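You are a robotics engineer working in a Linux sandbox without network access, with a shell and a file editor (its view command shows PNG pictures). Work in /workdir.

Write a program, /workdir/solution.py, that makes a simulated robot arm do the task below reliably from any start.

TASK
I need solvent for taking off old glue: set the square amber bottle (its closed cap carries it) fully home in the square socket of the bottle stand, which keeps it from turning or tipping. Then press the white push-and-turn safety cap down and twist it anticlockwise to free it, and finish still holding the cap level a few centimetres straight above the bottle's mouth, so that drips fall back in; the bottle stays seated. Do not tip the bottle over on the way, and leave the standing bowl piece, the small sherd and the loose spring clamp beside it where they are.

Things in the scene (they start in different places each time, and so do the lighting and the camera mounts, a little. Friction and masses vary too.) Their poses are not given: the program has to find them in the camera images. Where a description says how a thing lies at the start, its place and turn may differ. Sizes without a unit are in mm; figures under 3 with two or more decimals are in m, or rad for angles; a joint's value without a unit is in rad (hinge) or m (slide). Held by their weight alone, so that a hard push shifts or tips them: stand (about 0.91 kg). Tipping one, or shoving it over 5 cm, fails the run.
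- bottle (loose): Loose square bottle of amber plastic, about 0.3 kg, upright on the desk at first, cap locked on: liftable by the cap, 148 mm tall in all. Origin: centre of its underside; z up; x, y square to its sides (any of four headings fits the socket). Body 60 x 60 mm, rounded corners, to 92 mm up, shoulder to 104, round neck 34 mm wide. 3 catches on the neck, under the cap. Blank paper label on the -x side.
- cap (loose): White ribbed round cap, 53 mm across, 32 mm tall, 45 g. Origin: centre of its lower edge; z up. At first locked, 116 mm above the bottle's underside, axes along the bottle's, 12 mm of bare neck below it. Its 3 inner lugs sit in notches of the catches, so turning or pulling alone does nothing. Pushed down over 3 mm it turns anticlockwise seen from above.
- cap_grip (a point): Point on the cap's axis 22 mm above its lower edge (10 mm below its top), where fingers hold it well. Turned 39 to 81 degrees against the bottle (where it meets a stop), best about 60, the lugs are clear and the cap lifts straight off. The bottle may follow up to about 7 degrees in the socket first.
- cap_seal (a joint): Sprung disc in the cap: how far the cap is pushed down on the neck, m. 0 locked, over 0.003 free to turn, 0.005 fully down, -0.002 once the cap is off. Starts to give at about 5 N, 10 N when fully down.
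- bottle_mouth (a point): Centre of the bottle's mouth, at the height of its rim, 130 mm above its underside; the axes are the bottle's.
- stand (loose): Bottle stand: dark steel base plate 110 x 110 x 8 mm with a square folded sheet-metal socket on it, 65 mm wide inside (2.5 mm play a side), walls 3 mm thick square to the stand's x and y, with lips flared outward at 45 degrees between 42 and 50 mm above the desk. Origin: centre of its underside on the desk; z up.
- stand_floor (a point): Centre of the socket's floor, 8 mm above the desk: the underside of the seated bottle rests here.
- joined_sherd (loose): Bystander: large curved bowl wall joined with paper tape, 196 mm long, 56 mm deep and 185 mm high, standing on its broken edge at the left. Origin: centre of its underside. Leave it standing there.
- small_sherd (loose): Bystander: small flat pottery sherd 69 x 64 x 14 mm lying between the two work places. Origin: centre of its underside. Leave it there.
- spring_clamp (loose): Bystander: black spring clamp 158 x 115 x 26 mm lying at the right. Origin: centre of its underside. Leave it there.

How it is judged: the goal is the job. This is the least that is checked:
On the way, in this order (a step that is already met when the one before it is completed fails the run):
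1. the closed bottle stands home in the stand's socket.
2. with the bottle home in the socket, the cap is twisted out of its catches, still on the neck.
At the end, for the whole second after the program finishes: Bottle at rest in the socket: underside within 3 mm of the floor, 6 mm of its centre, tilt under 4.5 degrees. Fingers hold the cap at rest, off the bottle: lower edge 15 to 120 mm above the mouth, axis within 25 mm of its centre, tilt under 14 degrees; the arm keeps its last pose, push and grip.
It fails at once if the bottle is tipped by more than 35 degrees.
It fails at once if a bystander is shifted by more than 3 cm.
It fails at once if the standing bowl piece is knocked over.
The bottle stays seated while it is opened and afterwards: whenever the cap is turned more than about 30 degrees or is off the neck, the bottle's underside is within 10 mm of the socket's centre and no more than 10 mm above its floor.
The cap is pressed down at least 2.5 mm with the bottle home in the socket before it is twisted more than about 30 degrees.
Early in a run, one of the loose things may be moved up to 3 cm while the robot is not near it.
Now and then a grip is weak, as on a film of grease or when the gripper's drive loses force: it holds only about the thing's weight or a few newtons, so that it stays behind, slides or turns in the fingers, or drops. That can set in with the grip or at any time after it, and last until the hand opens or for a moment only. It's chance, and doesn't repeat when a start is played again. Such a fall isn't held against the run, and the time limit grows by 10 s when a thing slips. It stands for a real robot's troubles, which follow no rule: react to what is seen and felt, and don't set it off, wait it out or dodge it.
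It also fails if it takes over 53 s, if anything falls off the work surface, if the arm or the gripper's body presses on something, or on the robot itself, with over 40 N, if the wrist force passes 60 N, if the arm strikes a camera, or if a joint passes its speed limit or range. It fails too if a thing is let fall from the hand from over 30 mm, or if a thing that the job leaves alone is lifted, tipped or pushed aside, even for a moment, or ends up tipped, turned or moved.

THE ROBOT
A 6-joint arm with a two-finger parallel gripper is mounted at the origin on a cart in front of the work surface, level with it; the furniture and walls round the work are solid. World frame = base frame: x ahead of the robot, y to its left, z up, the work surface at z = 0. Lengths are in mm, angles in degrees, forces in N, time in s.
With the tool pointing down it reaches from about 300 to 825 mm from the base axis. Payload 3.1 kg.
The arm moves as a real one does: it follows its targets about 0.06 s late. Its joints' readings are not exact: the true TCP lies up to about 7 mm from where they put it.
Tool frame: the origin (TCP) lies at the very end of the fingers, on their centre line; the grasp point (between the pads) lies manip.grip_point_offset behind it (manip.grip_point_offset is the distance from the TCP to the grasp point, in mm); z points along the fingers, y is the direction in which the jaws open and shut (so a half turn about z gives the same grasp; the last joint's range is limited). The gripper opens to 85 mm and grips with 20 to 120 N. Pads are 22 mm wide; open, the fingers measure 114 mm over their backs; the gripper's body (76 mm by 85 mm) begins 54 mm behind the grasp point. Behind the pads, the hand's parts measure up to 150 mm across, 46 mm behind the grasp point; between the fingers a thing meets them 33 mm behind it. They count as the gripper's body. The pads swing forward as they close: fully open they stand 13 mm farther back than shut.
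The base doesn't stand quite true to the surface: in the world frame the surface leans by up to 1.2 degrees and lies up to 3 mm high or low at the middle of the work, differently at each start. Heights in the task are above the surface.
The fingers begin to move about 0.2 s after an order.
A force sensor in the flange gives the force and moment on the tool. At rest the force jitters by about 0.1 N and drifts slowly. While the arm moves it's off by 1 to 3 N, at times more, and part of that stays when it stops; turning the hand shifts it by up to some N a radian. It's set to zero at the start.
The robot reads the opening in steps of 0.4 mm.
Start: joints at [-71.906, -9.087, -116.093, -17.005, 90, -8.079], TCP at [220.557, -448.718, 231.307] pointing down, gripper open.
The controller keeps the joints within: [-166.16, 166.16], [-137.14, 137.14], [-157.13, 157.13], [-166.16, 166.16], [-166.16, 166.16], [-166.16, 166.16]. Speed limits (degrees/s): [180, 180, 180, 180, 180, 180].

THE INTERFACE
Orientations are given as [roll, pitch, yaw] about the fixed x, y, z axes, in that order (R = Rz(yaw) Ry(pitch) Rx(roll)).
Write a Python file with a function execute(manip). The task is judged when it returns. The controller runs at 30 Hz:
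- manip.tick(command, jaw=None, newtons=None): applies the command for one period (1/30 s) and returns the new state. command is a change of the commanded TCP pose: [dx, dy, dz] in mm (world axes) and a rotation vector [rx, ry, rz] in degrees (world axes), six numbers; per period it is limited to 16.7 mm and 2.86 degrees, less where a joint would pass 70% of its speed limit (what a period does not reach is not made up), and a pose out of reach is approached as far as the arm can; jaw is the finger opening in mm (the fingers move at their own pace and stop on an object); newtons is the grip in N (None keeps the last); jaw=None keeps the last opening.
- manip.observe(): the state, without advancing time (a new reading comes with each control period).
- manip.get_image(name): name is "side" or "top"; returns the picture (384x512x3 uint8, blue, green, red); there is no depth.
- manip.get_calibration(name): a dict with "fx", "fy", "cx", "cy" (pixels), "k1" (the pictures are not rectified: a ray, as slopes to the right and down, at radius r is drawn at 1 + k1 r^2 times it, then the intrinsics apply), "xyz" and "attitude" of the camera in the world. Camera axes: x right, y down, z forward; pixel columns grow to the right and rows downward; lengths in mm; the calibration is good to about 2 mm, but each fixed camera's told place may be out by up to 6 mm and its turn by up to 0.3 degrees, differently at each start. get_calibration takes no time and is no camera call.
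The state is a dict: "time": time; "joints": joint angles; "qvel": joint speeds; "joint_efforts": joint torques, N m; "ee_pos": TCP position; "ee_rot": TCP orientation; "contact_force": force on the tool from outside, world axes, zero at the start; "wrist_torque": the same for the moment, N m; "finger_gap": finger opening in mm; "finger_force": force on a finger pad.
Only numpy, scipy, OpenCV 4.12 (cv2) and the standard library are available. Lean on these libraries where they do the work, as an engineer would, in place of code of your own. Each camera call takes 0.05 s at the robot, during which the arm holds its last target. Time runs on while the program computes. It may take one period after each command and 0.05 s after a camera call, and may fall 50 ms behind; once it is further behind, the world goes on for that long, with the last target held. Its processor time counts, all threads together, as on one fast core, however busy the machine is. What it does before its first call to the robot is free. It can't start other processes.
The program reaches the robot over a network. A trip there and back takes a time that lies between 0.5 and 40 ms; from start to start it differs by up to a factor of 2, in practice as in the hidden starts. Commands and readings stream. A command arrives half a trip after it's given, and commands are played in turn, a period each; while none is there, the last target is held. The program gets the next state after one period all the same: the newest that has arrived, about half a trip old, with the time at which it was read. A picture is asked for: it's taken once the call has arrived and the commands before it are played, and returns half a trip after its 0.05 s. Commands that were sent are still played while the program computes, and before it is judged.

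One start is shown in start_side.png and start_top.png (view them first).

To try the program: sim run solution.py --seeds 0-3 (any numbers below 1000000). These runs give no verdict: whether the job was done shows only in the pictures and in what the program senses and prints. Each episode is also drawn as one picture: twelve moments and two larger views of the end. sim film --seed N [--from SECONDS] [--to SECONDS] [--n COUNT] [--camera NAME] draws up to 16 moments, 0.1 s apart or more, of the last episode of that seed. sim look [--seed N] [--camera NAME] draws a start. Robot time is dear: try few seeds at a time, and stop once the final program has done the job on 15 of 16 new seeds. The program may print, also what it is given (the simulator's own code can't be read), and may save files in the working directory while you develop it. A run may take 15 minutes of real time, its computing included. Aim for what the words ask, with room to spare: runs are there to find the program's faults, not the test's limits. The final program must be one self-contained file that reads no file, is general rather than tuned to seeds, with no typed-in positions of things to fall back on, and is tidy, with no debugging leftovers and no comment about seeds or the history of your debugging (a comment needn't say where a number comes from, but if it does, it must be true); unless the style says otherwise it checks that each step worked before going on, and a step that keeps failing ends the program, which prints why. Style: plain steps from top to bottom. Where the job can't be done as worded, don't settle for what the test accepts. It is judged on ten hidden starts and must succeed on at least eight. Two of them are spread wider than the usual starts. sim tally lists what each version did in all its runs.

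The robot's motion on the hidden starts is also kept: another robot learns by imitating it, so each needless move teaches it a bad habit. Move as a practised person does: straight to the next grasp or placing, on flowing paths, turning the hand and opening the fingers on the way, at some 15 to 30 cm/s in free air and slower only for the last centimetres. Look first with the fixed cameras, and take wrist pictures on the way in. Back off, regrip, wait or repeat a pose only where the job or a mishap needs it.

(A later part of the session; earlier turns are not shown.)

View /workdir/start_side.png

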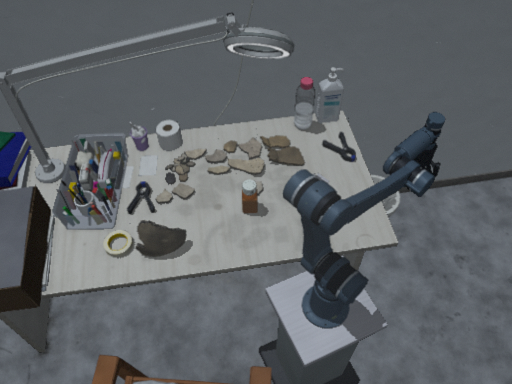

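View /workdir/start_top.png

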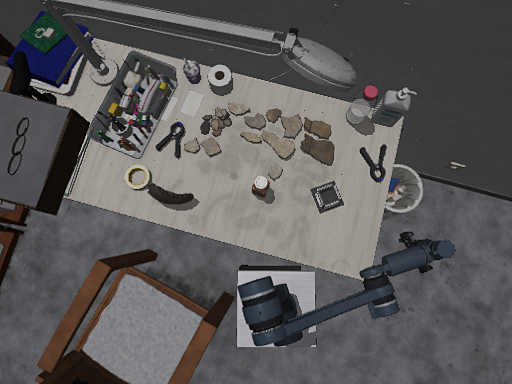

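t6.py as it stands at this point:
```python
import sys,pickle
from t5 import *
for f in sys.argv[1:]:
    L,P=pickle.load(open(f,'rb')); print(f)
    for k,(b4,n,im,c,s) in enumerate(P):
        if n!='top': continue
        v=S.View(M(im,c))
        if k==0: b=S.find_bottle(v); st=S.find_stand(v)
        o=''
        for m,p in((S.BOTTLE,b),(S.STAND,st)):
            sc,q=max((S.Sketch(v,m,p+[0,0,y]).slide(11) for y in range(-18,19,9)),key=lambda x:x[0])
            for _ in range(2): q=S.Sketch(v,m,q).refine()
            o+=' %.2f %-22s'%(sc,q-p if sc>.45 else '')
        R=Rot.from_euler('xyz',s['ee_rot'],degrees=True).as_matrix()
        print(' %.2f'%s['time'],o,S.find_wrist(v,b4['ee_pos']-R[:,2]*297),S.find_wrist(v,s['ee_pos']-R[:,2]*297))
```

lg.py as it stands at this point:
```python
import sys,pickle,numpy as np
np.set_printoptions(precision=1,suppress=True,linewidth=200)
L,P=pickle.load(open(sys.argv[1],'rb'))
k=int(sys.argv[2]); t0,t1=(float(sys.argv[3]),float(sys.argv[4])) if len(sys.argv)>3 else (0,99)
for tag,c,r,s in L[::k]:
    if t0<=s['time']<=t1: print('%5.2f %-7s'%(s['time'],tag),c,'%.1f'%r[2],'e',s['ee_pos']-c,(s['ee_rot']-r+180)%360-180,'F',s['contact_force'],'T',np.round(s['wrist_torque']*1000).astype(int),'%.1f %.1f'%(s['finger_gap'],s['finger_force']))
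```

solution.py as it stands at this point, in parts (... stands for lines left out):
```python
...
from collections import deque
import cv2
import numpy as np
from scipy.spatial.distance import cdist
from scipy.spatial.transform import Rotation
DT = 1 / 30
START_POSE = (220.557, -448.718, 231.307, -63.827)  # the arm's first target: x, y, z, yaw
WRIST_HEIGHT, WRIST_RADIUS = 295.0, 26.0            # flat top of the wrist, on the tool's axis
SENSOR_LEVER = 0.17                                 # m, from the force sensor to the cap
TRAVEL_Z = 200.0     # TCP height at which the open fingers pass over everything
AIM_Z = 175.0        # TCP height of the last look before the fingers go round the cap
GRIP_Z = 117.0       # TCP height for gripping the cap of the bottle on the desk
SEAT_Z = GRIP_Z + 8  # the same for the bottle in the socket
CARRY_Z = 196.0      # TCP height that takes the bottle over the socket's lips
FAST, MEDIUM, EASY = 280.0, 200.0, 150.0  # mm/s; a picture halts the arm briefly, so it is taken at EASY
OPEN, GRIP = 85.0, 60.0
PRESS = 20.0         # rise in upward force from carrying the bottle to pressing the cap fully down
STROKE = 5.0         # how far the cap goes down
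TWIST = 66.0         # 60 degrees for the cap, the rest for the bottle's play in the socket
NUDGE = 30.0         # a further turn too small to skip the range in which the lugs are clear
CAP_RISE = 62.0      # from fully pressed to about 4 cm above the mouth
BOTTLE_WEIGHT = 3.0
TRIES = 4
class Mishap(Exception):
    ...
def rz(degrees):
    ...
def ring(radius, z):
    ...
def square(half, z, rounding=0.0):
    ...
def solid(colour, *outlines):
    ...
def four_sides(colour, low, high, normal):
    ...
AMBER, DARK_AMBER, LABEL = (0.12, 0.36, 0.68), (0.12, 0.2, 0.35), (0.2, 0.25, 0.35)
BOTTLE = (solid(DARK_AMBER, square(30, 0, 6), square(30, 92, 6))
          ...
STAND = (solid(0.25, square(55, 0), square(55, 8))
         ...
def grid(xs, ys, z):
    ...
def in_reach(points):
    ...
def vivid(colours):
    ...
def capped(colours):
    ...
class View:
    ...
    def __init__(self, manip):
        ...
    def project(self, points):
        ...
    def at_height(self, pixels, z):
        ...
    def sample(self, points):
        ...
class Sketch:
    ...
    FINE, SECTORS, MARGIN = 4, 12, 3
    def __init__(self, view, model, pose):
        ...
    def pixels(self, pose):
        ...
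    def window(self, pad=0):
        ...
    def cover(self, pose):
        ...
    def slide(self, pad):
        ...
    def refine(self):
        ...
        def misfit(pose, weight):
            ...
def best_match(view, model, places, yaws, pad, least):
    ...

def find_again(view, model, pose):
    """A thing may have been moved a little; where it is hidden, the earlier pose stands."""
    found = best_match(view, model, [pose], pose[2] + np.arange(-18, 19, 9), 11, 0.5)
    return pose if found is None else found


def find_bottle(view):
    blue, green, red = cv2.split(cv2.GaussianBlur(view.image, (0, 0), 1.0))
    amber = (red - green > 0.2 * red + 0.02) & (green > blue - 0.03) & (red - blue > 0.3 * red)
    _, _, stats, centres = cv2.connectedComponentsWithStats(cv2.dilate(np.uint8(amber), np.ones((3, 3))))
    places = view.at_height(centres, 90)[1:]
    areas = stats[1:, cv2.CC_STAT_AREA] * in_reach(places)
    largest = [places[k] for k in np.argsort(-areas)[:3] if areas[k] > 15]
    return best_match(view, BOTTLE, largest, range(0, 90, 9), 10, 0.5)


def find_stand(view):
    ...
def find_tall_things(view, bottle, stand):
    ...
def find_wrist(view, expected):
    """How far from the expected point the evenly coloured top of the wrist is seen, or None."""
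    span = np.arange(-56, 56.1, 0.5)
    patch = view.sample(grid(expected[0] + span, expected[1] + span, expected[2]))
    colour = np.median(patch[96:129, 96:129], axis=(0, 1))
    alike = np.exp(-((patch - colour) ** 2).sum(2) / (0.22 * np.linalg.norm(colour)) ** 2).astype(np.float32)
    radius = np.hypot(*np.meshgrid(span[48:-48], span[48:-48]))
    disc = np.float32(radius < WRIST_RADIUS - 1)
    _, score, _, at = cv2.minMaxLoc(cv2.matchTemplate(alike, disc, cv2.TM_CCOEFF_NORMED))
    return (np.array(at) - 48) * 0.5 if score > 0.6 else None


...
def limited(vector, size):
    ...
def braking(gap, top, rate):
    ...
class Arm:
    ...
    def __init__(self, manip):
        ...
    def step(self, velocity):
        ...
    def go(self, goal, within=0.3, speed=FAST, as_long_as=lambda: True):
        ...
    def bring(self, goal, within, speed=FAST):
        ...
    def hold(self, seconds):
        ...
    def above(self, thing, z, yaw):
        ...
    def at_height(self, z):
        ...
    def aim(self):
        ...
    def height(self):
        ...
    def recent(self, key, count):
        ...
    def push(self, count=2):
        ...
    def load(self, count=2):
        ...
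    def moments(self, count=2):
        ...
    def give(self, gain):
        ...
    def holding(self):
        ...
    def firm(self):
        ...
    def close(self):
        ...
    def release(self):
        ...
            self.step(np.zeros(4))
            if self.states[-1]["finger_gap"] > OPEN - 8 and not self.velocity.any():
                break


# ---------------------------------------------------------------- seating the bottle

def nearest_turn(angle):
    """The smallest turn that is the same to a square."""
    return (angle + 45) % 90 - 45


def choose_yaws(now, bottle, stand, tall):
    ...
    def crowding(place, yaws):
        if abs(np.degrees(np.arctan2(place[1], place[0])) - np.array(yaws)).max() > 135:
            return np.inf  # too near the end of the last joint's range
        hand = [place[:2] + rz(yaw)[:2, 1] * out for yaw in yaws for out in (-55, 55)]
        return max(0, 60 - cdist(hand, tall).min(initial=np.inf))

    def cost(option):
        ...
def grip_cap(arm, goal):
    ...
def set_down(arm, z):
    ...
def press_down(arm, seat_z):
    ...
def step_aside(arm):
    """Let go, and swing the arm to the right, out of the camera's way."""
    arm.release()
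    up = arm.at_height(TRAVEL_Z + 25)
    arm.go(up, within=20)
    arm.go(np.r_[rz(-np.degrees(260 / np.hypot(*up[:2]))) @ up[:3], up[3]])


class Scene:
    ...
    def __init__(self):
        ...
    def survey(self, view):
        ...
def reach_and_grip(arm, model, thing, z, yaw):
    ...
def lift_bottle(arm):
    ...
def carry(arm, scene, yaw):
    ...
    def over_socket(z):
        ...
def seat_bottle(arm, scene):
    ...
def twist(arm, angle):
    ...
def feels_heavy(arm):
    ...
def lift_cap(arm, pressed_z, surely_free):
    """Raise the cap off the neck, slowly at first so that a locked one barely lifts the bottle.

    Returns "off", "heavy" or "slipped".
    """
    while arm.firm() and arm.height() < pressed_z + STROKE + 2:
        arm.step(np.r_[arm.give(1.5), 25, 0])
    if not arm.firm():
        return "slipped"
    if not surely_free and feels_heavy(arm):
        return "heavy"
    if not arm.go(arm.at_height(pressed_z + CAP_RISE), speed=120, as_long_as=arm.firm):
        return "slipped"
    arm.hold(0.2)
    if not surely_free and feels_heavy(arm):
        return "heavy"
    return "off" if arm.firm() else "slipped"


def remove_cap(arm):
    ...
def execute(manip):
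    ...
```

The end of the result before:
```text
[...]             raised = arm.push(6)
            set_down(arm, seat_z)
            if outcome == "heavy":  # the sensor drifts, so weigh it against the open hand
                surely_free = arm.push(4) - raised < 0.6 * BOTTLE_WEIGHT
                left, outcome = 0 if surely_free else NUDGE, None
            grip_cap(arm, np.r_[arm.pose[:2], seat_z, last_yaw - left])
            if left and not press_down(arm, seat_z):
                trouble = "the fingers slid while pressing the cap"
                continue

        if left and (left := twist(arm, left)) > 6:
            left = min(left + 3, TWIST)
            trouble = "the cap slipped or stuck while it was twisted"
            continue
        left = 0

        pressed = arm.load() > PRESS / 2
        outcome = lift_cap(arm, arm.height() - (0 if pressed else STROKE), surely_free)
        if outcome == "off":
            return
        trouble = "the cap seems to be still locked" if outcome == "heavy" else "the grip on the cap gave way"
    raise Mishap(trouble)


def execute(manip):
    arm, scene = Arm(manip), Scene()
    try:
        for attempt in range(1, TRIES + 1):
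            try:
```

```bash
cd /workdir; python3 - <<'E'
s=open('solution.py').read()
def rep(a,b):
    global s
    assert s.count(a)==1,a
    s=s.replace(a,b)
rep("    arm.hold(0.2)\n","    arm.hold(0.4)\n")
rep('''    arm.go(np.r_[rz(-np.degrees(260 / np.hypot(*up[:2]))) @ up[:3], up[3]])''','''    swing = min(np.degrees(260 / np.hypot(*up[:2])), bearing(up) - bearing(START_POSE) + 5)
    arm.go(np.r_[rz(-swing) @ up[:3], up[3]])''')
rep("abs(np.degrees(np.arctan2(place[1], place[0])) - np.array(yaws))","abs(bearing(place) - np.array(yaws))")
rep('''def nearest_turn(''','''def bearing(place):
    return np.degrees(np.arctan2(place[1], place[0]))


def nearest_turn(''')
rep('''def find_bottle(view):
''','''def find_bottle(view):
    """Try the model on the largest amber patches within reach."""
''')
rep('''    span = np.arange(-56, 56.1, 0.5)
    patch = view.sample(grid(expected[0] + span, expected[1] + span, expected[2]))
    colour = np.median(patch[96:129, 96:129], axis=(0, 1))
''','''    span = np.arange(-56, 56.1, 0.5)
    radius = np.hypot(*np.meshgrid(span, span))
    patch = view.sample(grid(expected[0] + span, expected[1] + span, expected[2]))
    colour = np.median(patch[radius < 9], axis=0)
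''')
rep('''    radius = np.hypot(*np.meshgrid(span[48:-48], span[48:-48]))
    disc = np.float32(radius < WRIST_RADIUS - 1)
''','''    slack = 48  # cells by which the disc may slide each way
    disc = np.float32(radius < WRIST_RADIUS - 1)[slack:-slack, slack:-slack]
''')
rep("(np.array(at) - 48)","(np.array(at) - slack)")
open('solution.py','w').write(s)
E
cat > endv.py <<'E'
import sys,glob,cv2,os,numpy as np
r=[]
for s in sys.argv[1:]:
    f=max(glob.glob('pics/film_*_%s.png'%s),key=os.path.getmtime); im=cv2.imread(f)
    t=cv2.resize(im[675+110:675+310,600+130:600+470],None,fx=2.8,fy=2.8,interpolation=cv2.INTER_CUBIC); cv2.putText(t,s,(5,25),0,1,(0,255,255),2); r.append(t)
r+=[r[0]*0]*(len(r)%2)
cv2.imwrite('v.png',np.vstack([np.hstack(r[i:i+2]) for i in range(0,len(r),2)]))
E
sim run solution.py --seeds 200-207 | grep -v drawn; python3 endv.py $(seq 200 207)
```

View /workdir/v.png

```text
seed 200: ran (11.8 s, 0.16 s of it while the program computed)
  peaks (forces smoothed over 0.04 s; joint_speed as a share of its limit): {'wrist_N': 22.66, 'joint_speed': 0.3}
  printed:
    The bottle is home in the socket.
    The cap is off and held above the mouth.
seed 201: ran (36.71 s, 0.33 s of it while the program computed)
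  peaks (forces smoothed over 0.04 s; joint_speed as a share of its limit): {'wrist_N': 21.73, 'joint_speed': 0.3}
  printed:
    Retrying: the bottle does not go home in the socket
    Retrying: the bottle does not go home in the socket
    The bottle is home in the socket.
    The cap is off and held above the mouth.
seed 202: ran (23.39 s, 0.48 s of it while the program computed)
  peaks (forces smoothed over 0.04 s; joint_speed as a share of its limit): {'wrist_N': 23.79, 'joint_speed': 0.52}
  printed:
    Retrying: the bottle does not go home in the socket
    The bottle is home in the socket.
    The cap is off and held above the mouth.
seed 203: ran (11.7 s, 0.16 s of it while the program computed)
  peaks (forces smoothed over 0.04 s; joint_speed as a share of its limit): {'wrist_N': 21.79, 'joint_speed': 0.3}
  printed:
    The bottle is home in the socket.
    The cap is off and held above the mouth.
seed 204: ran (11.67 s, 0.17 s of it while the program computed)
  peaks (forces smoothed over 0.04 s; joint_speed as a share of its limit): {'wrist_N': 22.34, 'joint_speed': 0.3}
  printed:
    The bottle is home in the socket.
    The cap is off and held above the mouth.
seed 205: ran (11.6 s, 0.16 s of it while the program computed)
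  peaks (forces smoothed over 0.04 s; joint_speed as a share of its limit): {'wrist_N': 20.88, 'joint_speed': 0.52}
  printed:
    The bottle is home in the socket.
    The cap is off and held above the mouth.
seed 206: ran (13.54 s, 0.13 s of it while the program computed)
  peaks (forces smoothed over 0.04 s; joint_speed as a share of its limit): {'wrist_N': 18.53, 'joint_speed': 0.48}
  printed:
    Gripping again: the grip gave way while lifting the bottle
    The bottle is home in the socket.
    The cap is off and held above the mouth.
seed 207: ran (11.88 s, 0.14 s of it while the program computed)
  peaks (forces smoothed over 0.04 s; joint_speed as a share of its limit): {'wrist_N': 18.68, 'joint_speed': 0.3}
  printed:
    The bottle is home in the socket.
    The cap is off and held above the mouth.
8 run
```

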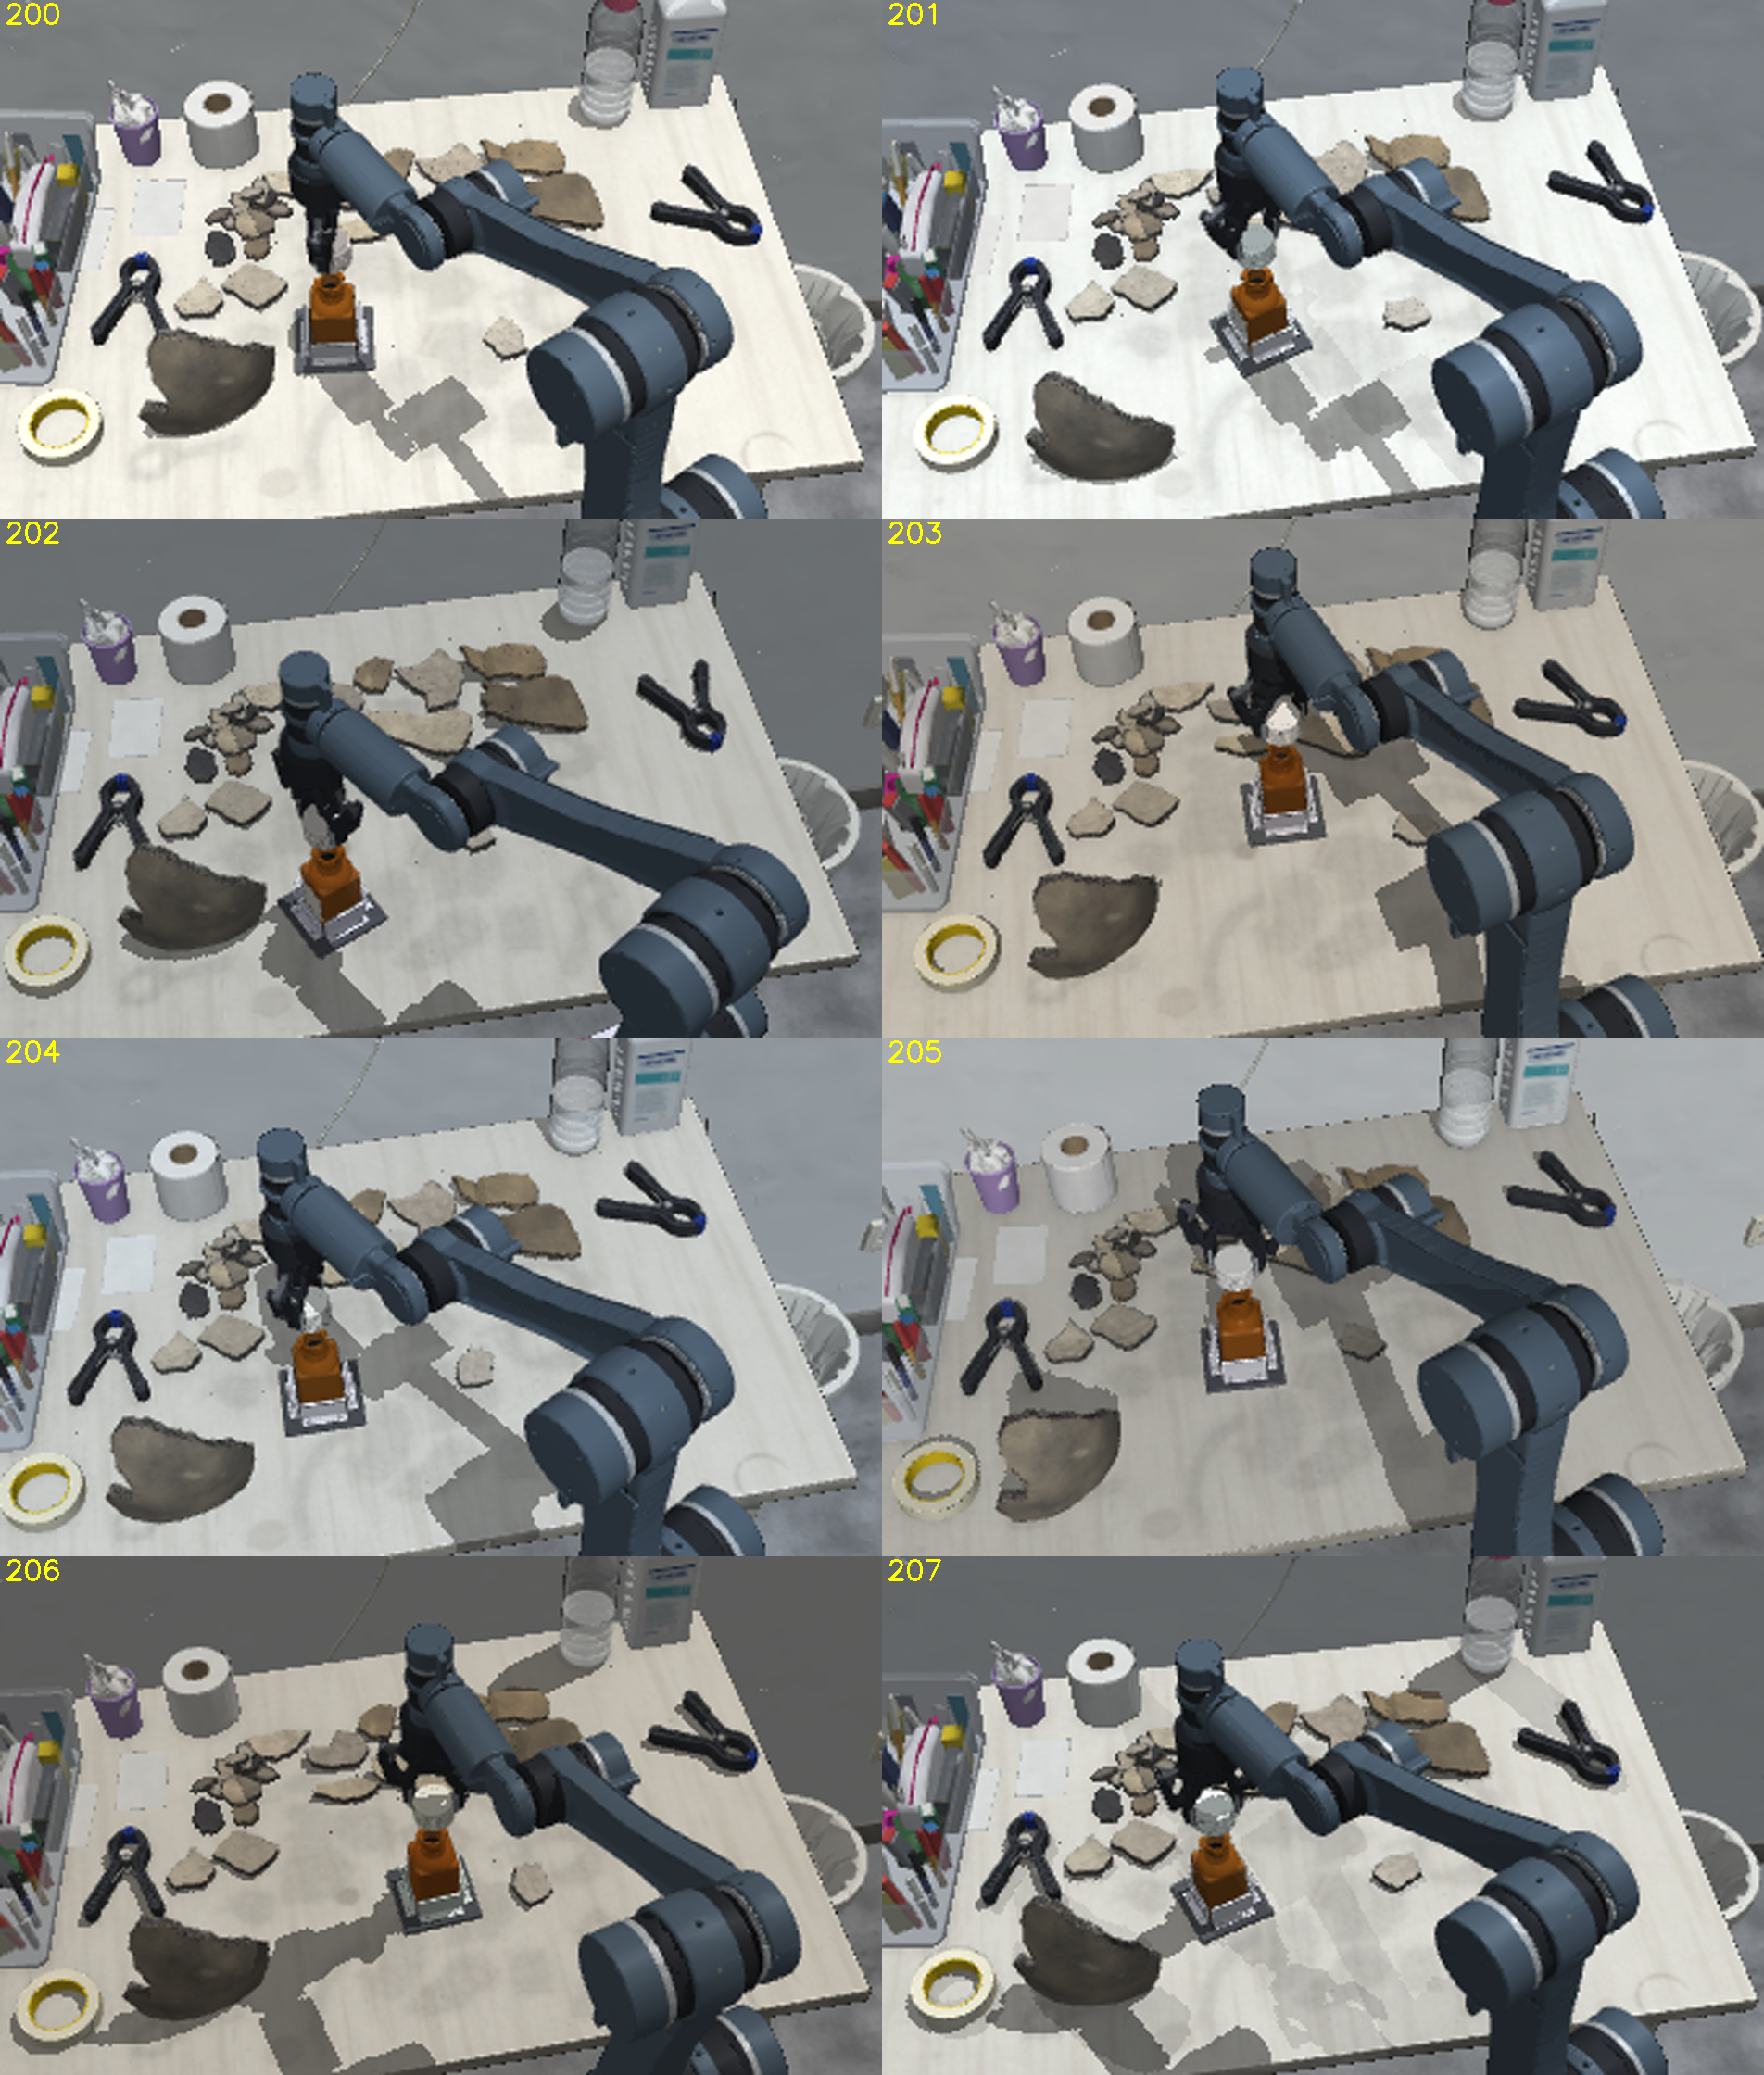

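```bash
cd /workdir; mv data/r_* old/; cat solution.py rec.py > dev.py; sim run dev.py --seeds 201-202 | grep -v drawn; python3 t6.py data/r_*; for f in data/r_*; do python3 lg.py $f 2 5.2 8.2 | cut -c1-170; echo; done
```

```text
seed 201: ran (24.32 s, 0.17 s of it while the program computed)
  peaks (forces smoothed over 0.04 s; joint_speed as a share of its limit): {'wrist_N': 21.26, 'joint_speed': 0.3}
  printed:
    Retrying: the bottle does not go home in the socket
    The bottle is home in the socket.
    The cap is off and held above the mouth.
    r_1423_686
seed 202: ran (23.21 s, 0.26 s of it while the program computed)
  peaks (forces smoothed over 0.04 s; joint_speed as a share of its limit): {'wrist_N': 24.27, 'joint_speed': 0.52}
  printed:
    Retrying: the bottle does not go home in the socket
    The bottle is home in the socket.
    The cap is off and held above the mouth.
    r_1966_689
2 run
data/r_1423_686.pkl
 0.05  0.74 [-0.  -0.1  0.4]       0.91 [0. 0. 0.]             [-3.5  5. ] [-3.5  5. ]
 1.15  0.74 [-0.1  0.   0.3]       0.90 [-0.  0.  0.]          [-3.5  3.5] [-10.    0.5]
 2.03  0.32                        0.90 [-0. -0.  0.]          [-4.5  2. ] [-5.5  1. ]
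 3.09  0.23                        0.90 [-0.1  0.   0. ]       [-4.   1.5] [-4.   1.5]
 4.91  0.04                        0.86 [-10.  -19.4   0.2]    [-2.5  0. ] [-2.5 -7. ]
 5.76  0.05                        0.38                        [-2. -1.] [-1. -3.]
 12.74  0.76 [ 0.   3.7 -1.1]       0.89 [-10.1 -19.3   0.4]    [-4.5  4. ] [-5.  4.]
 13.58  0.75 [-0.2  3.4  0.4]       0.89 [-10.1 -19.4   0.4]    [-4.5  3. ] [-8.5 -1.5]
 14.43  0.33                        0.89 [-10.1 -19.4   0.4]    [-5.   2.5] [-4.5 -0.5]
 15.48  0.23                        0.89 [-10.1 -19.4   0.4]    [-4.   1.5] [-4.5  1.5]
 17.20  0.04                        0.89 [-10.2 -19.4   0.3]    [-2.5  0.5] [-2.5 -7. ]
 18.16  0.05                        0.39                        [-2. -1.] [-1.5 -3.5]
 23.02  0.06                        0.35                        [-1.5 -1. ] [-1.5 -1. ]
data/r_1966_689.pkl
 0.05  0.87 [-0.   0.   0.1]       0.89 [-0.  0. -0.]          [ 1. -3.] [ 1. -3.]
 1.45  0.84 [ 0.  -0.   0.2]       0.89 [ 0. -0. -0.]          [ 1.5 -3.5] [-1.5 -8.5]
 2.30  0.30                        0.89 [ 0.  0. -0.]          [ 2. -4.] [ 1.5 -6.5]
 3.35  0.23                        0.86 [-16.   14.1  -0. ]    [ 3. -4.] [ 3. -4.]
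 4.64  0.13                        0.78 [-16.   14.1  -0.1]    [ 2.5 -3. ] [ 2. -9.]
 5.59  0.12                        0.38                        [ 3. -4.] [ 3.5 -6. ]
 12.11  0.86 [ 2.6 -0.8 -0.4]       0.87 [-17.6  13.8   0.2]    [ 0.5 -3.5] [ 0.5 -2.5]
 12.97  0.82 [ 2.7 -1.   0.2]       0.87 [-17.5  13.8   0.2]    [ 1. -4.] [-2. -9.]
 13.82  0.20                        0.87 [-17.5  13.8   0.2]    [ 2. -4.] [ 2.5 -5.5]
 14.87  0.24                        0.87 [-17.6  13.8   0.2]    [ 2.5 -4.5] [ 3. -4.]
 16.12  0.11                        0.80 [-17.5  13.8   0.1]    [ 2.5 -4.5] [  2.  -10.5]
 17.07  0.11                        0.35                        [ 3. -4.] [ 3.5 -6. ]
 21.91  0.10                        0.35                        [ 3.5 -4. ] [ 3.5 -4. ]
 5.21 0       [541.3  84.3 196. ] -50.5 e [-2.9 -9.8 -3.2] [-0.4  0.2  0.1] F [ 0.5  0.2 -3.3] T [ -66 -170   12] 50.9 63.4
 5.28 0       [541.   97.7 196. ] -50.5 e [-2.8 -9.2 -3. ] [-0.2  0.4  0. ] F [-0.7  1.8 -3.7] T [165 -95   3] 50.9 63.4
 5.34 0       [540.6 111.  196. ] -50.5 e [-2.8 -9.6 -3. ] [-0.3  0.3  0. ] F [-1.   0.6 -2.6] T [ -31 -139   -3] 50.9 63.4
 5.41 0       [540.3 124.1 196. ] -50.5 e [-2.7 -9.7 -3. ] [-0.3  0.3  0. ] F [-0.6  0.5 -2. ] T [ 41 -30  12] 50.9 63.4
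 5.47 0       [540.  135.4 196. ] -50.5 e [-2.8 -7.7 -2.9] [-0.2  0.3  0.1] F [ 0.5  1.5 -4. ] T [ -1 -13  20] 50.9 63.4
 5.54 0       [539.8 144.3 196. ] -50.5 e [-2.8 -5.6 -2.8] [-0.2  0.4  0.1] F [-0.9  1.7 -3.1] T [130  55  11] 50.9 63.4
 5.61 0       [539.6 150.9 193.4] -50.5 e [-2.2 -4.   0.1] [-0.1  0.3  0.1] F [-0.6 -0.5 -1.8] T [19 38  0] 50.9 63.4
 5.67 0       [539.5 155.4 191.5] -50.5 e [-1.6 -2.3  0.3] [-0.   0.3  0.1] F [ 0.7  1.4 -2.9] T [ 83 -52   2] 50.9 63.5
 5.79 0       [538.6 157.9 189.9] -50.5 e [-0.9 -0.3 -0.7] [-0.1  0.3  0. ] F [-1.2  0.6 -4. ] T [100 115 -19] 50.9 63.4
 5.86 0       [537.2 159.6 186.5] -50.5 e [ 2.2 -1.9  3.9] [ 0.1 -0.1 -0.1] F [-0.7 -0.6 -3.4] T [-42 -52   0] 50.9 63.4
 5.92 0       [536.5 160.5 182.8] -50.5 e [ 4.1 -1.7  7.7] [ 0.4 -0.5 -0.1] F [-0.3 -0.  -1.8] T [ -30 -162   22] 50.9 63.5
 5.99 0       [536.5 160.5 179.1] -50.5 e [ 2.6 -0.4  6.4] [ 0.2 -0.4  0. ] F [-1.1  0.6 -2. ] T [23 46  5] 50.9 63.5
 6.06 0       [536.5 160.5 175.5] -50.5 e [1.3 0.6 4.7] [ 0.2 -0.   0. ] F [-0.4  2.1 -3.1] T [169  27  12] 50.9 63.4
 6.12 0       [536.5 160.5 171.8] -50.5 e [1.  0.6 4.2] [ 0.2 -0.   0. ] F [-0.5  1.3 -1.6] T [ -1 -28  -1] 50.9 63.4
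 6.19 0       [536.5 160.5 168.1] -50.5 e [0.8 0.5 3.8] [0.1 0.  0. ] F [ 0.1  0.4 -2.9] T [-12 -20  19] 50.9 63.4
 6.26 0       [536.5 160.5 164.5] -50.5 e [ 0.8 -0.3  3.6] [ 0.  -0.2  0. ] F [-0.1  0.8 -1.4] T [ -31 -107   -9] 50.9 63.5
 6.33 0       [536.4 160.4 160.8] -50.5 e [ 1.7 -1.2  4.7] [ 0.1 -0.4 -0. ] F [-2.1 -0.4  5.8] T [-129  488   -2] 50.9 64.4
 6.39 0       [535.7 160.1 159.3] -50.5 e [ 2.6 -0.8  4.3] [ 0.2 -0.5 -0. ] F [-2.5 -0.8  7.9] T [-172  637    0] 50.9 64.6
 6.46 0       [534.9 159.9 158.2] -50.5 e [ 2.7 -0.6  4. ] [ 0.2 -0.5  0. ] F [-3.3  0.   8.9] T [-168  586    6] 50.9 64.7
 6.53 0       [534.1 159.7 157.1] -50.5 e [ 3.1 -0.4  4.2] [ 0.2 -0.5  0. ] F [-3.4  0.1  9.7] T [-134  507    7] 50.9 64.8
 6.59 0       [533.4 159.6 156.1] -50.5 e [ 3.2 -0.3  4.3] [ 0.3 -0.5  0. ] F [-3.6  0.5 12.2] T [-62 516  26] 50.9 65.1
 6.66 0       [532.8 159.5 155.2] -50.5 e [ 3.9 -0.2  5.1] [ 0.4 -0.6  0. ] F [-3.8  0.1 15.7] T [-135  750    8] 50.9 65.3
 6.72 0       [532.3 159.4 155.3] -50.5 e [ 3.1 -0.4  2.6] [ 0.2 -0.5 -0. ] F [1.6 1.9 1. ] T [  25 -250   24] 50.5 74.8
 6.79 0       [532.3 159.4 159. ] -50.5 e [-0.  -0.8 -5.1] [-0.2 -0.2  0. ] F [-0.5  0.5 -6.5] T [ -48 -190   20] 50.5 74.3
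 6.86 0       [532.3 159.4 166.2] -50.5 e [ -1.6  -0.6 -10.5] [-0.4  0.  -0. ] F [ 1.9  0.9 -4. ] T [  38 -568    4] 50.5 74.5
 6.92 0       [532.3 159.4 177. ] -50.5 e [ -3.6  -1.2 -16.9] [-0.8  0.2 -0. ] F [ 1.2  0.2 -6.2] T [  93 -604  -24] 50.5 74.3
 6.99 0       [532.3 159.4 188.2] -50.5 e [ -2.7  -1.1 -16.1] [-0.7  0.2 -0. ] F [ 0.6 -0.9 -3.6] T [ 114 -438   -6] 50.5 74.4
 7.06 0       [532.3 159.4 197. ] -50.5 e [ -2.3   0.4 -13.4] [-0.4  0.4 -0. ] F [ 1.3 -0.3 -4.5] T [  64 -268  -20] 50.5 74.5
 7.12 0       [532.3 159.4 203.6] -50.5 e [ -2.2   1.1 -11. ] [-0.3  0.4  0. ] F [ 0.4  1.3 -2.8] T [116  -7  23] 50.5 74.5
 7.19 0       [532.2 156.7 206.9] -51.5 e [-2.1  3.4 -8.3] [-0.3  0.4  0.8] F [ 0.3  0.1 -2.5] T [-41 -69   2] 50.5 74.5
 7.26 0       [532.1 150.5 206.7] -53.8 e [-2.   7.7 -4.3] [-0.2  0.4  1.9] F [-1.6  1.5 -2.8] T [278 113  -2] 50.5 74.5
 7.33 0       [532.  140.7 203. ] -57.2 e [-0.2 10.9  1.6] [-0.   0.2  2.7] F [ 1.6  3.4 -2.7] T [ 184 -272   -9] 50.5 74.5
 7.39 0       [531.8 127.4 198.9] -60.0 e [ 0.3 13.9  3.3] [0.  0.2 2.5] F [ 1.6  2.1 -1.8] T [ 199 -153    7] 50.5 74.5
 7.46 0       [531.5 110.5 196.6] -62.0 e [-0.6 16.4  0.2] [-0.2  0.3  1.9] F [-0.6  1.7 -3.3] T [107  12   8] 50.5 74.4
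 7.53 0       [531.2  91.9 196. ] -63.2 e [-0.5 17.6 -1.3] [-0.3  0.3  1.2] F [-0.3  2.  -2.1] T [58 14 29] 50.5 74.4
 7.59 0       [530.9  73.2 196. ] -63.8 e [-0.  17.4 -1.2] [-0.2  0.3  0.5] F [-0.   0.1 -3.1] T [-64 -40   6] 50.5 74.4
 7.66 0       [530.6  54.5 196. ] -63.8 e [ 0.3 17.3 -0.8] [-0.1  0.3  0.1] F [ 1.6  1.9 -3.5] T [-10  -3  13] 50.5 74.4
 7.72 0       [530.3  35.9 196. ] -63.8 e [ 0.4 17.2 -0.7] [-0.1  0.3  0. ] F [ 0.1  2.3 -4.2] T [-39  31   1] 50.5 74.4
 7.79 0       [530.   17.2 196. ] -63.8 e [ 0.6 17.2 -0.6] [-0.1  0.3 -0. ] F [ 0.3  0.5 -1.6] T [-52   7  25] 50.5 74.4
 7.86 0       [529.7  -1.5 196. ] -63.8 e [ 0.7 17.1 -0.6] [-0.1  0.3 -0. ] F [-1.3  0.9 -4.6] T [-38   6  42] 50.5 74.4
 7.92 0       [529.4 -20.1 196. ] -63.8 e [ 0.8 17.1 -0.6] [-0.1  0.3 -0. ] F [ 0.7  0.7 -2.3] T [-30  25  34] 50.5 74.4
 7.99 0       [529.1 -38.8 196. ] -63.8 e [ 0.7 17.1 -0.6] [-0.1  0.3 -0. ] F [ 0.1  0.3 -2.9] T [-49  -1  26] 50.5 74.4
 8.06 0       [528.8 -57.4 196. ] -63.8 e [-0.1 17.3 -0.6] [-0.   0.3 -0. ] F [ 0.3  0.9 -3.7] T [-15   3   2] 50.5 74.4
 8.12 0       [528.5 -76.1 196. ] -63.8 e [-1.3 17.7 -1.1] [-0.1  0.3 -0. ] F [ 0.5  3.1 -2.2] T [-41  -9  32] 50.5 74.4
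 8.19 0       [528.2 -94.8 196. ] -63.8 e [-2.2 18.  -2.2] [-0.2  0.4 -0. ] F [ 0.6 -0.2 -2.2] T [ 1 75 10] 50.5 74.4

 5.24 0       [461.1 198.9 196. ] -111.1 e [ -3.6 -11.4  -4.5] [-0.4 -0.5 -0. ] F [ 1.9  0.4 -4.4] T [20  1 20] 51.3 63.3
 5.31 0       [461.9 209.7 196. ] -111.1 e [-3.6 -9.4 -4.5] [-0.4 -0.4 -0. ] F [ 1.8 -0.1 -3.6] T [36 -9 19] 51.3 63.3
 5.38 0       [462.4 218.1 196. ] -111.1 e [-3.6 -7.  -4.5] [-0.5 -0.3  0. ] F [ 2.   1.7 -5.4] T [141 -37  -4] 51.3 63.3
 5.44 0       [462.9 224.3 193.4] -111.1 e [-2.5 -5.1 -1.2] [-0.3 -0.2  0. ] F [ 2.7  1.4 -2.8] T [24  6 13] 51.3 63.3
 5.51 0       [463.2 228.4 191.5] -111.1 e [-1.6 -3.2 -0.4] [-0.2 -0.1  0. ] F [ 2.4  1.4 -3.5] T [131 -74  13] 51.3 63.3
 5.62 0       [462.8 230.2 189.9] -111.1 e [-1.1 -0.8 -1. ] [-0.3 -0.1  0. ] F [ 1.6  0.5 -4. ] T [35 89 20] 51.3 63.3
 5.69 0       [461.9 229.9 186. ] -111.1 e [1.4 0.2 3.8] [ 0.1  0.  -0. ] F [ 1.3  1.  -4.5] T [-23  72  14] 51.3 63.3
 5.76 0       [461.8 229.9 182.3] -111.1 e [3.2 0.8 7.3] [ 0.4  0.3 -0. ] F [ 2.3  1.  -1.3] T [  30 -115  -13] 51.3 63.4
 5.83 0       [461.8 229.9 178.6] -111.1 e [2.4 0.6 6.2] [ 0.3  0.2 -0. ] F [ 2.6  0.3 -2.9] T [-40  41  17] 51.3 63.3
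 5.89 0       [461.8 229.9 175. ] -111.1 e [1.5 0.3 4.8] [ 0.2  0.1 -0. ] F [ 2.3 -0.1 -4. ] T [-38  44  12] 51.3 63.3
 5.96 0       [461.8 229.9 171.3] -111.1 e [1.2 0.2 4.2] [ 0.1  0.1 -0. ] F [ 2.4 -0.1 -3.6] T [-2 28  7] 51.3 63.3
 6.03 0       [461.8 229.9 167.6] -111.1 e [0.9 0.1 3.8] [ 0.1  0.1 -0. ] F [ 2.4 -0.4 -4.2] T [ 2 24 29] 51.3 63.3
 6.09 0       [461.8 229.9 164. ] -111.1 e [ 0.7 -0.   3.4] [ 0.1  0.  -0. ] F [ 1.8 -0.2 -4.4] T [-30  16  -7] 51.3 63.3
 6.16 0       [461.8 229.9 160.3] -111.1 e [0.5 0.1 3.3] [ 0.   0.1 -0. ] F [ 0.6 -0.2 -1.9] T [-73 379   4] 51.3 63.5
 6.22 0       [461.6 229.8 156.6] -111.1 e [ 1.2 -0.2  3.8] [ 0.2  0.  -0. ] F [-1.4 -0.9  3.6] T [-226  629   17] 51.3 64.3
 6.29 0       [460.8 229.5 155. ] -111.1 e [2.4 0.8 4.2] [ 0.3  0.3 -0. ] F [-1.  -0.5  7.3] T [-209  737    6] 51.3 64.5
 6.36 0       [459.9 229.2 153.9] -111.1 e [2.5 0.9 3.6] [ 0.3  0.3 -0. ] F [-1.1 -1.5  8.1] T [-291  733   -9] 51.3 64.6
 6.42 0       [458.9 228.8 152.9] -111.1 e [2.8 0.9 3.6] [ 0.3  0.3 -0. ] F [-1.  -0.5  8.8] T [-280  683   -3] 51.3 64.7
 6.49 0       [458.1 228.5 151.9] -111.1 e [3.1 0.8 3.4] [ 0.4  0.2 -0. ] F [-1.9 -1.  12.9] T [-283  731    0] 51.3 65.2
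 6.56 0       [457.1 228.1 151.1] -111.1 e [4.  1.2 4.1] [ 0.5  0.3 -0. ] F [-2.7 -0.7 17.6] T [-293  938    8] 51.3 65.5
 6.62 0       [457.1 228.1 153. ] -111.1 e [3.6 1.  2.1] [ 0.5  0.3 -0. ] F [-2.3 -1.  15.2] T [-303  721   -8] 51.3 65.4
 6.69 0       [457.1 228.1 158.4] -111.1 e [ 2.4  0.4 -3.2] [ 0.4  0.2 -0. ] F [-0.1 -0.8  8.7] T [-118  251   12] 51.3 64.7
 6.76 0       [457.1 228.1 167.5] -111.1 e [ -0.5   0.  -10.1] [-0.1 -0.  -0. ] F [ 0.2 -0.5  5.2] T [-51 296  -2] 51.3 64.5
 6.83 0       [457.1 228.1 179.5] -111.1 e [ -2.1  -2.2 -16.4] [-0.3 -0.6 -0. ] F [ 2.2 -0.9 -7.1] T [  94 -363   12] 51.3 64.1
 6.89 0       [457.1 228.1 190.2] -111.1 e [ -2.6  -2.6 -16.8] [-0.3 -0.8 -0. ] F [ 1.7  0.  -3.2] T [-118    5   15] 51.3 64.1
 6.96 0       [457.1 228.1 198.5] -111.1 e [ -1.6  -1.6 -13.4] [-0.2 -0.5 -0. ] F [ 1.6  0.3 -3.6] T [ 51 -12  28] 51.3 64.2
 7.03 0       [457.  227.2 204.3] -110.8 e [ -1.3  -0.4 -11. ] [-0.2 -0.5 -0.4] F [ 1.7  0.4 -3.2] T [ 47 -12  17] 51.3 64.2
 7.09 0       [456.8 222.8 206.6] -109.1 e [-1.9  3.7 -8.1] [-0.3 -0.4 -1.2] F [ 1.5  1.1 -3.1] T [25  6 -8] 51.3 64.2
 7.16 0       [456.3 214.8 205.2] -106.1 e [-1.3  8.6 -3.6] [-0.3 -0.1 -2.1] F [ 1.2  2.3 -4.6] T [241 136  28] 51.3 64.1
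 7.22 0       [455.7 203.2 200.9] -102.1 e [ 0.4 11.8  2.2] [-0.1  0.  -2.8] F [ 2.4  2.3 -1.1] T [167 -61  17] 51.3 64.3
 7.29 0       [454.9 188.2 197.6] -98.1 e [-0.6 14.4 -0.2] [-0.3 -0.1 -2.9] F [ 2.1  2.  -4.5] T [137  14   6] 51.3 64.2
 7.36 0       [453.9 170.  196.2] -94.1 e [-1.  16.5 -2.6] [-0.5 -0.1 -2.9] F [ 2.3  1.6 -5.9] T [98 17  6] 51.3 64.2
 7.42 0       [452.8 151.3 196. ] -90.1 e [-0.4 16.9 -3. ] [-0.4 -0.1 -2.9] F [ 1.7 -0.8 -5.8] T [-28  39  20] 51.3 64.2
 7.49 0       [451.8 132.7 196. ] -86.1 e [ 0.7 17.  -2. ] [-0.2  0.  -2.9] F [ 1.2  3.1 -5.1] T [19 -7 -4] 51.3 64.2
 7.56 0       [450.8 114.1 196. ] -82.2 e [ 1.8 17.  -0.8] [ 0.1  0.1 -2.9] F [ 0.9  1.2 -3.4] T [ -3 -47  -2] 51.3 64.2
 7.62 0       [449.7  95.4 196. ] -79.0 e [ 1.9 16.9 -0.7] [ 0.1  0.  -2.4] F [ 2.3 -0.5 -5.3] T [ 6  9 12] 51.3 64.2
 7.69 0       [448.7  76.8 196. ] -76.6 e [ 1.9 16.8 -0.7] [ 0.1  0.  -1.8] F [-0.6  1.4 -3.9] T [ 1 -4 -3] 51.3 64.2
 7.76 0       [447.6  58.2 196. ] -74.9 e [ 2.  16.7 -0.6] [ 0.1  0.  -1.2] F [-0.6  0.6 -3.6] T [ -6   1 -15] 51.3 64.2
 7.83 0       [446.6  39.5 196. ] -74.1 e [ 2.2 16.7 -0.5] [ 0.1  0.  -0.6] F [ 0.3  0.1 -5.2] T [ -3   2 -13] 51.3 64.2
 7.89 0       [445.6  20.9 196. ] -73.8 e [ 2.3 16.6 -0.5] [ 0.1  0.  -0.2] F [ 1.5 -0.4 -6.5] T [ 9 -4 -5] 51.3 64.2
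 7.96 0       [444.5   2.2 196. ] -73.8 e [ 2.4 16.5 -0.5] [0.1 0.  0. ] F [-0.1  1.2 -4.8] T [  4   1 -12] 51.3 64.2
 8.03 0       [443.5 -16.4 196. ] -73.8 e [ 2.5 16.5 -0.4] [0.1 0.  0.1] F [-0.2  2.1 -5.2] T [ 2 -6 -3] 51.3 64.2
 8.09 0       [442.5 -35.  196. ] -73.8 e [ 2.6 16.4 -0.4] [ 0.1 -0.   0.1] F [ 2.   0.4 -3.4] T [-8 12  0] 51.3 64.2
 8.16 0       [441.5 -51.8 196. ] -73.8 e [ 2.3 14.7 -0.4] [ 0.1 -0.   0. ] F [ 0.4 -0.6 -5.1] T [-28 -18 -12] 51.3 64.2
```

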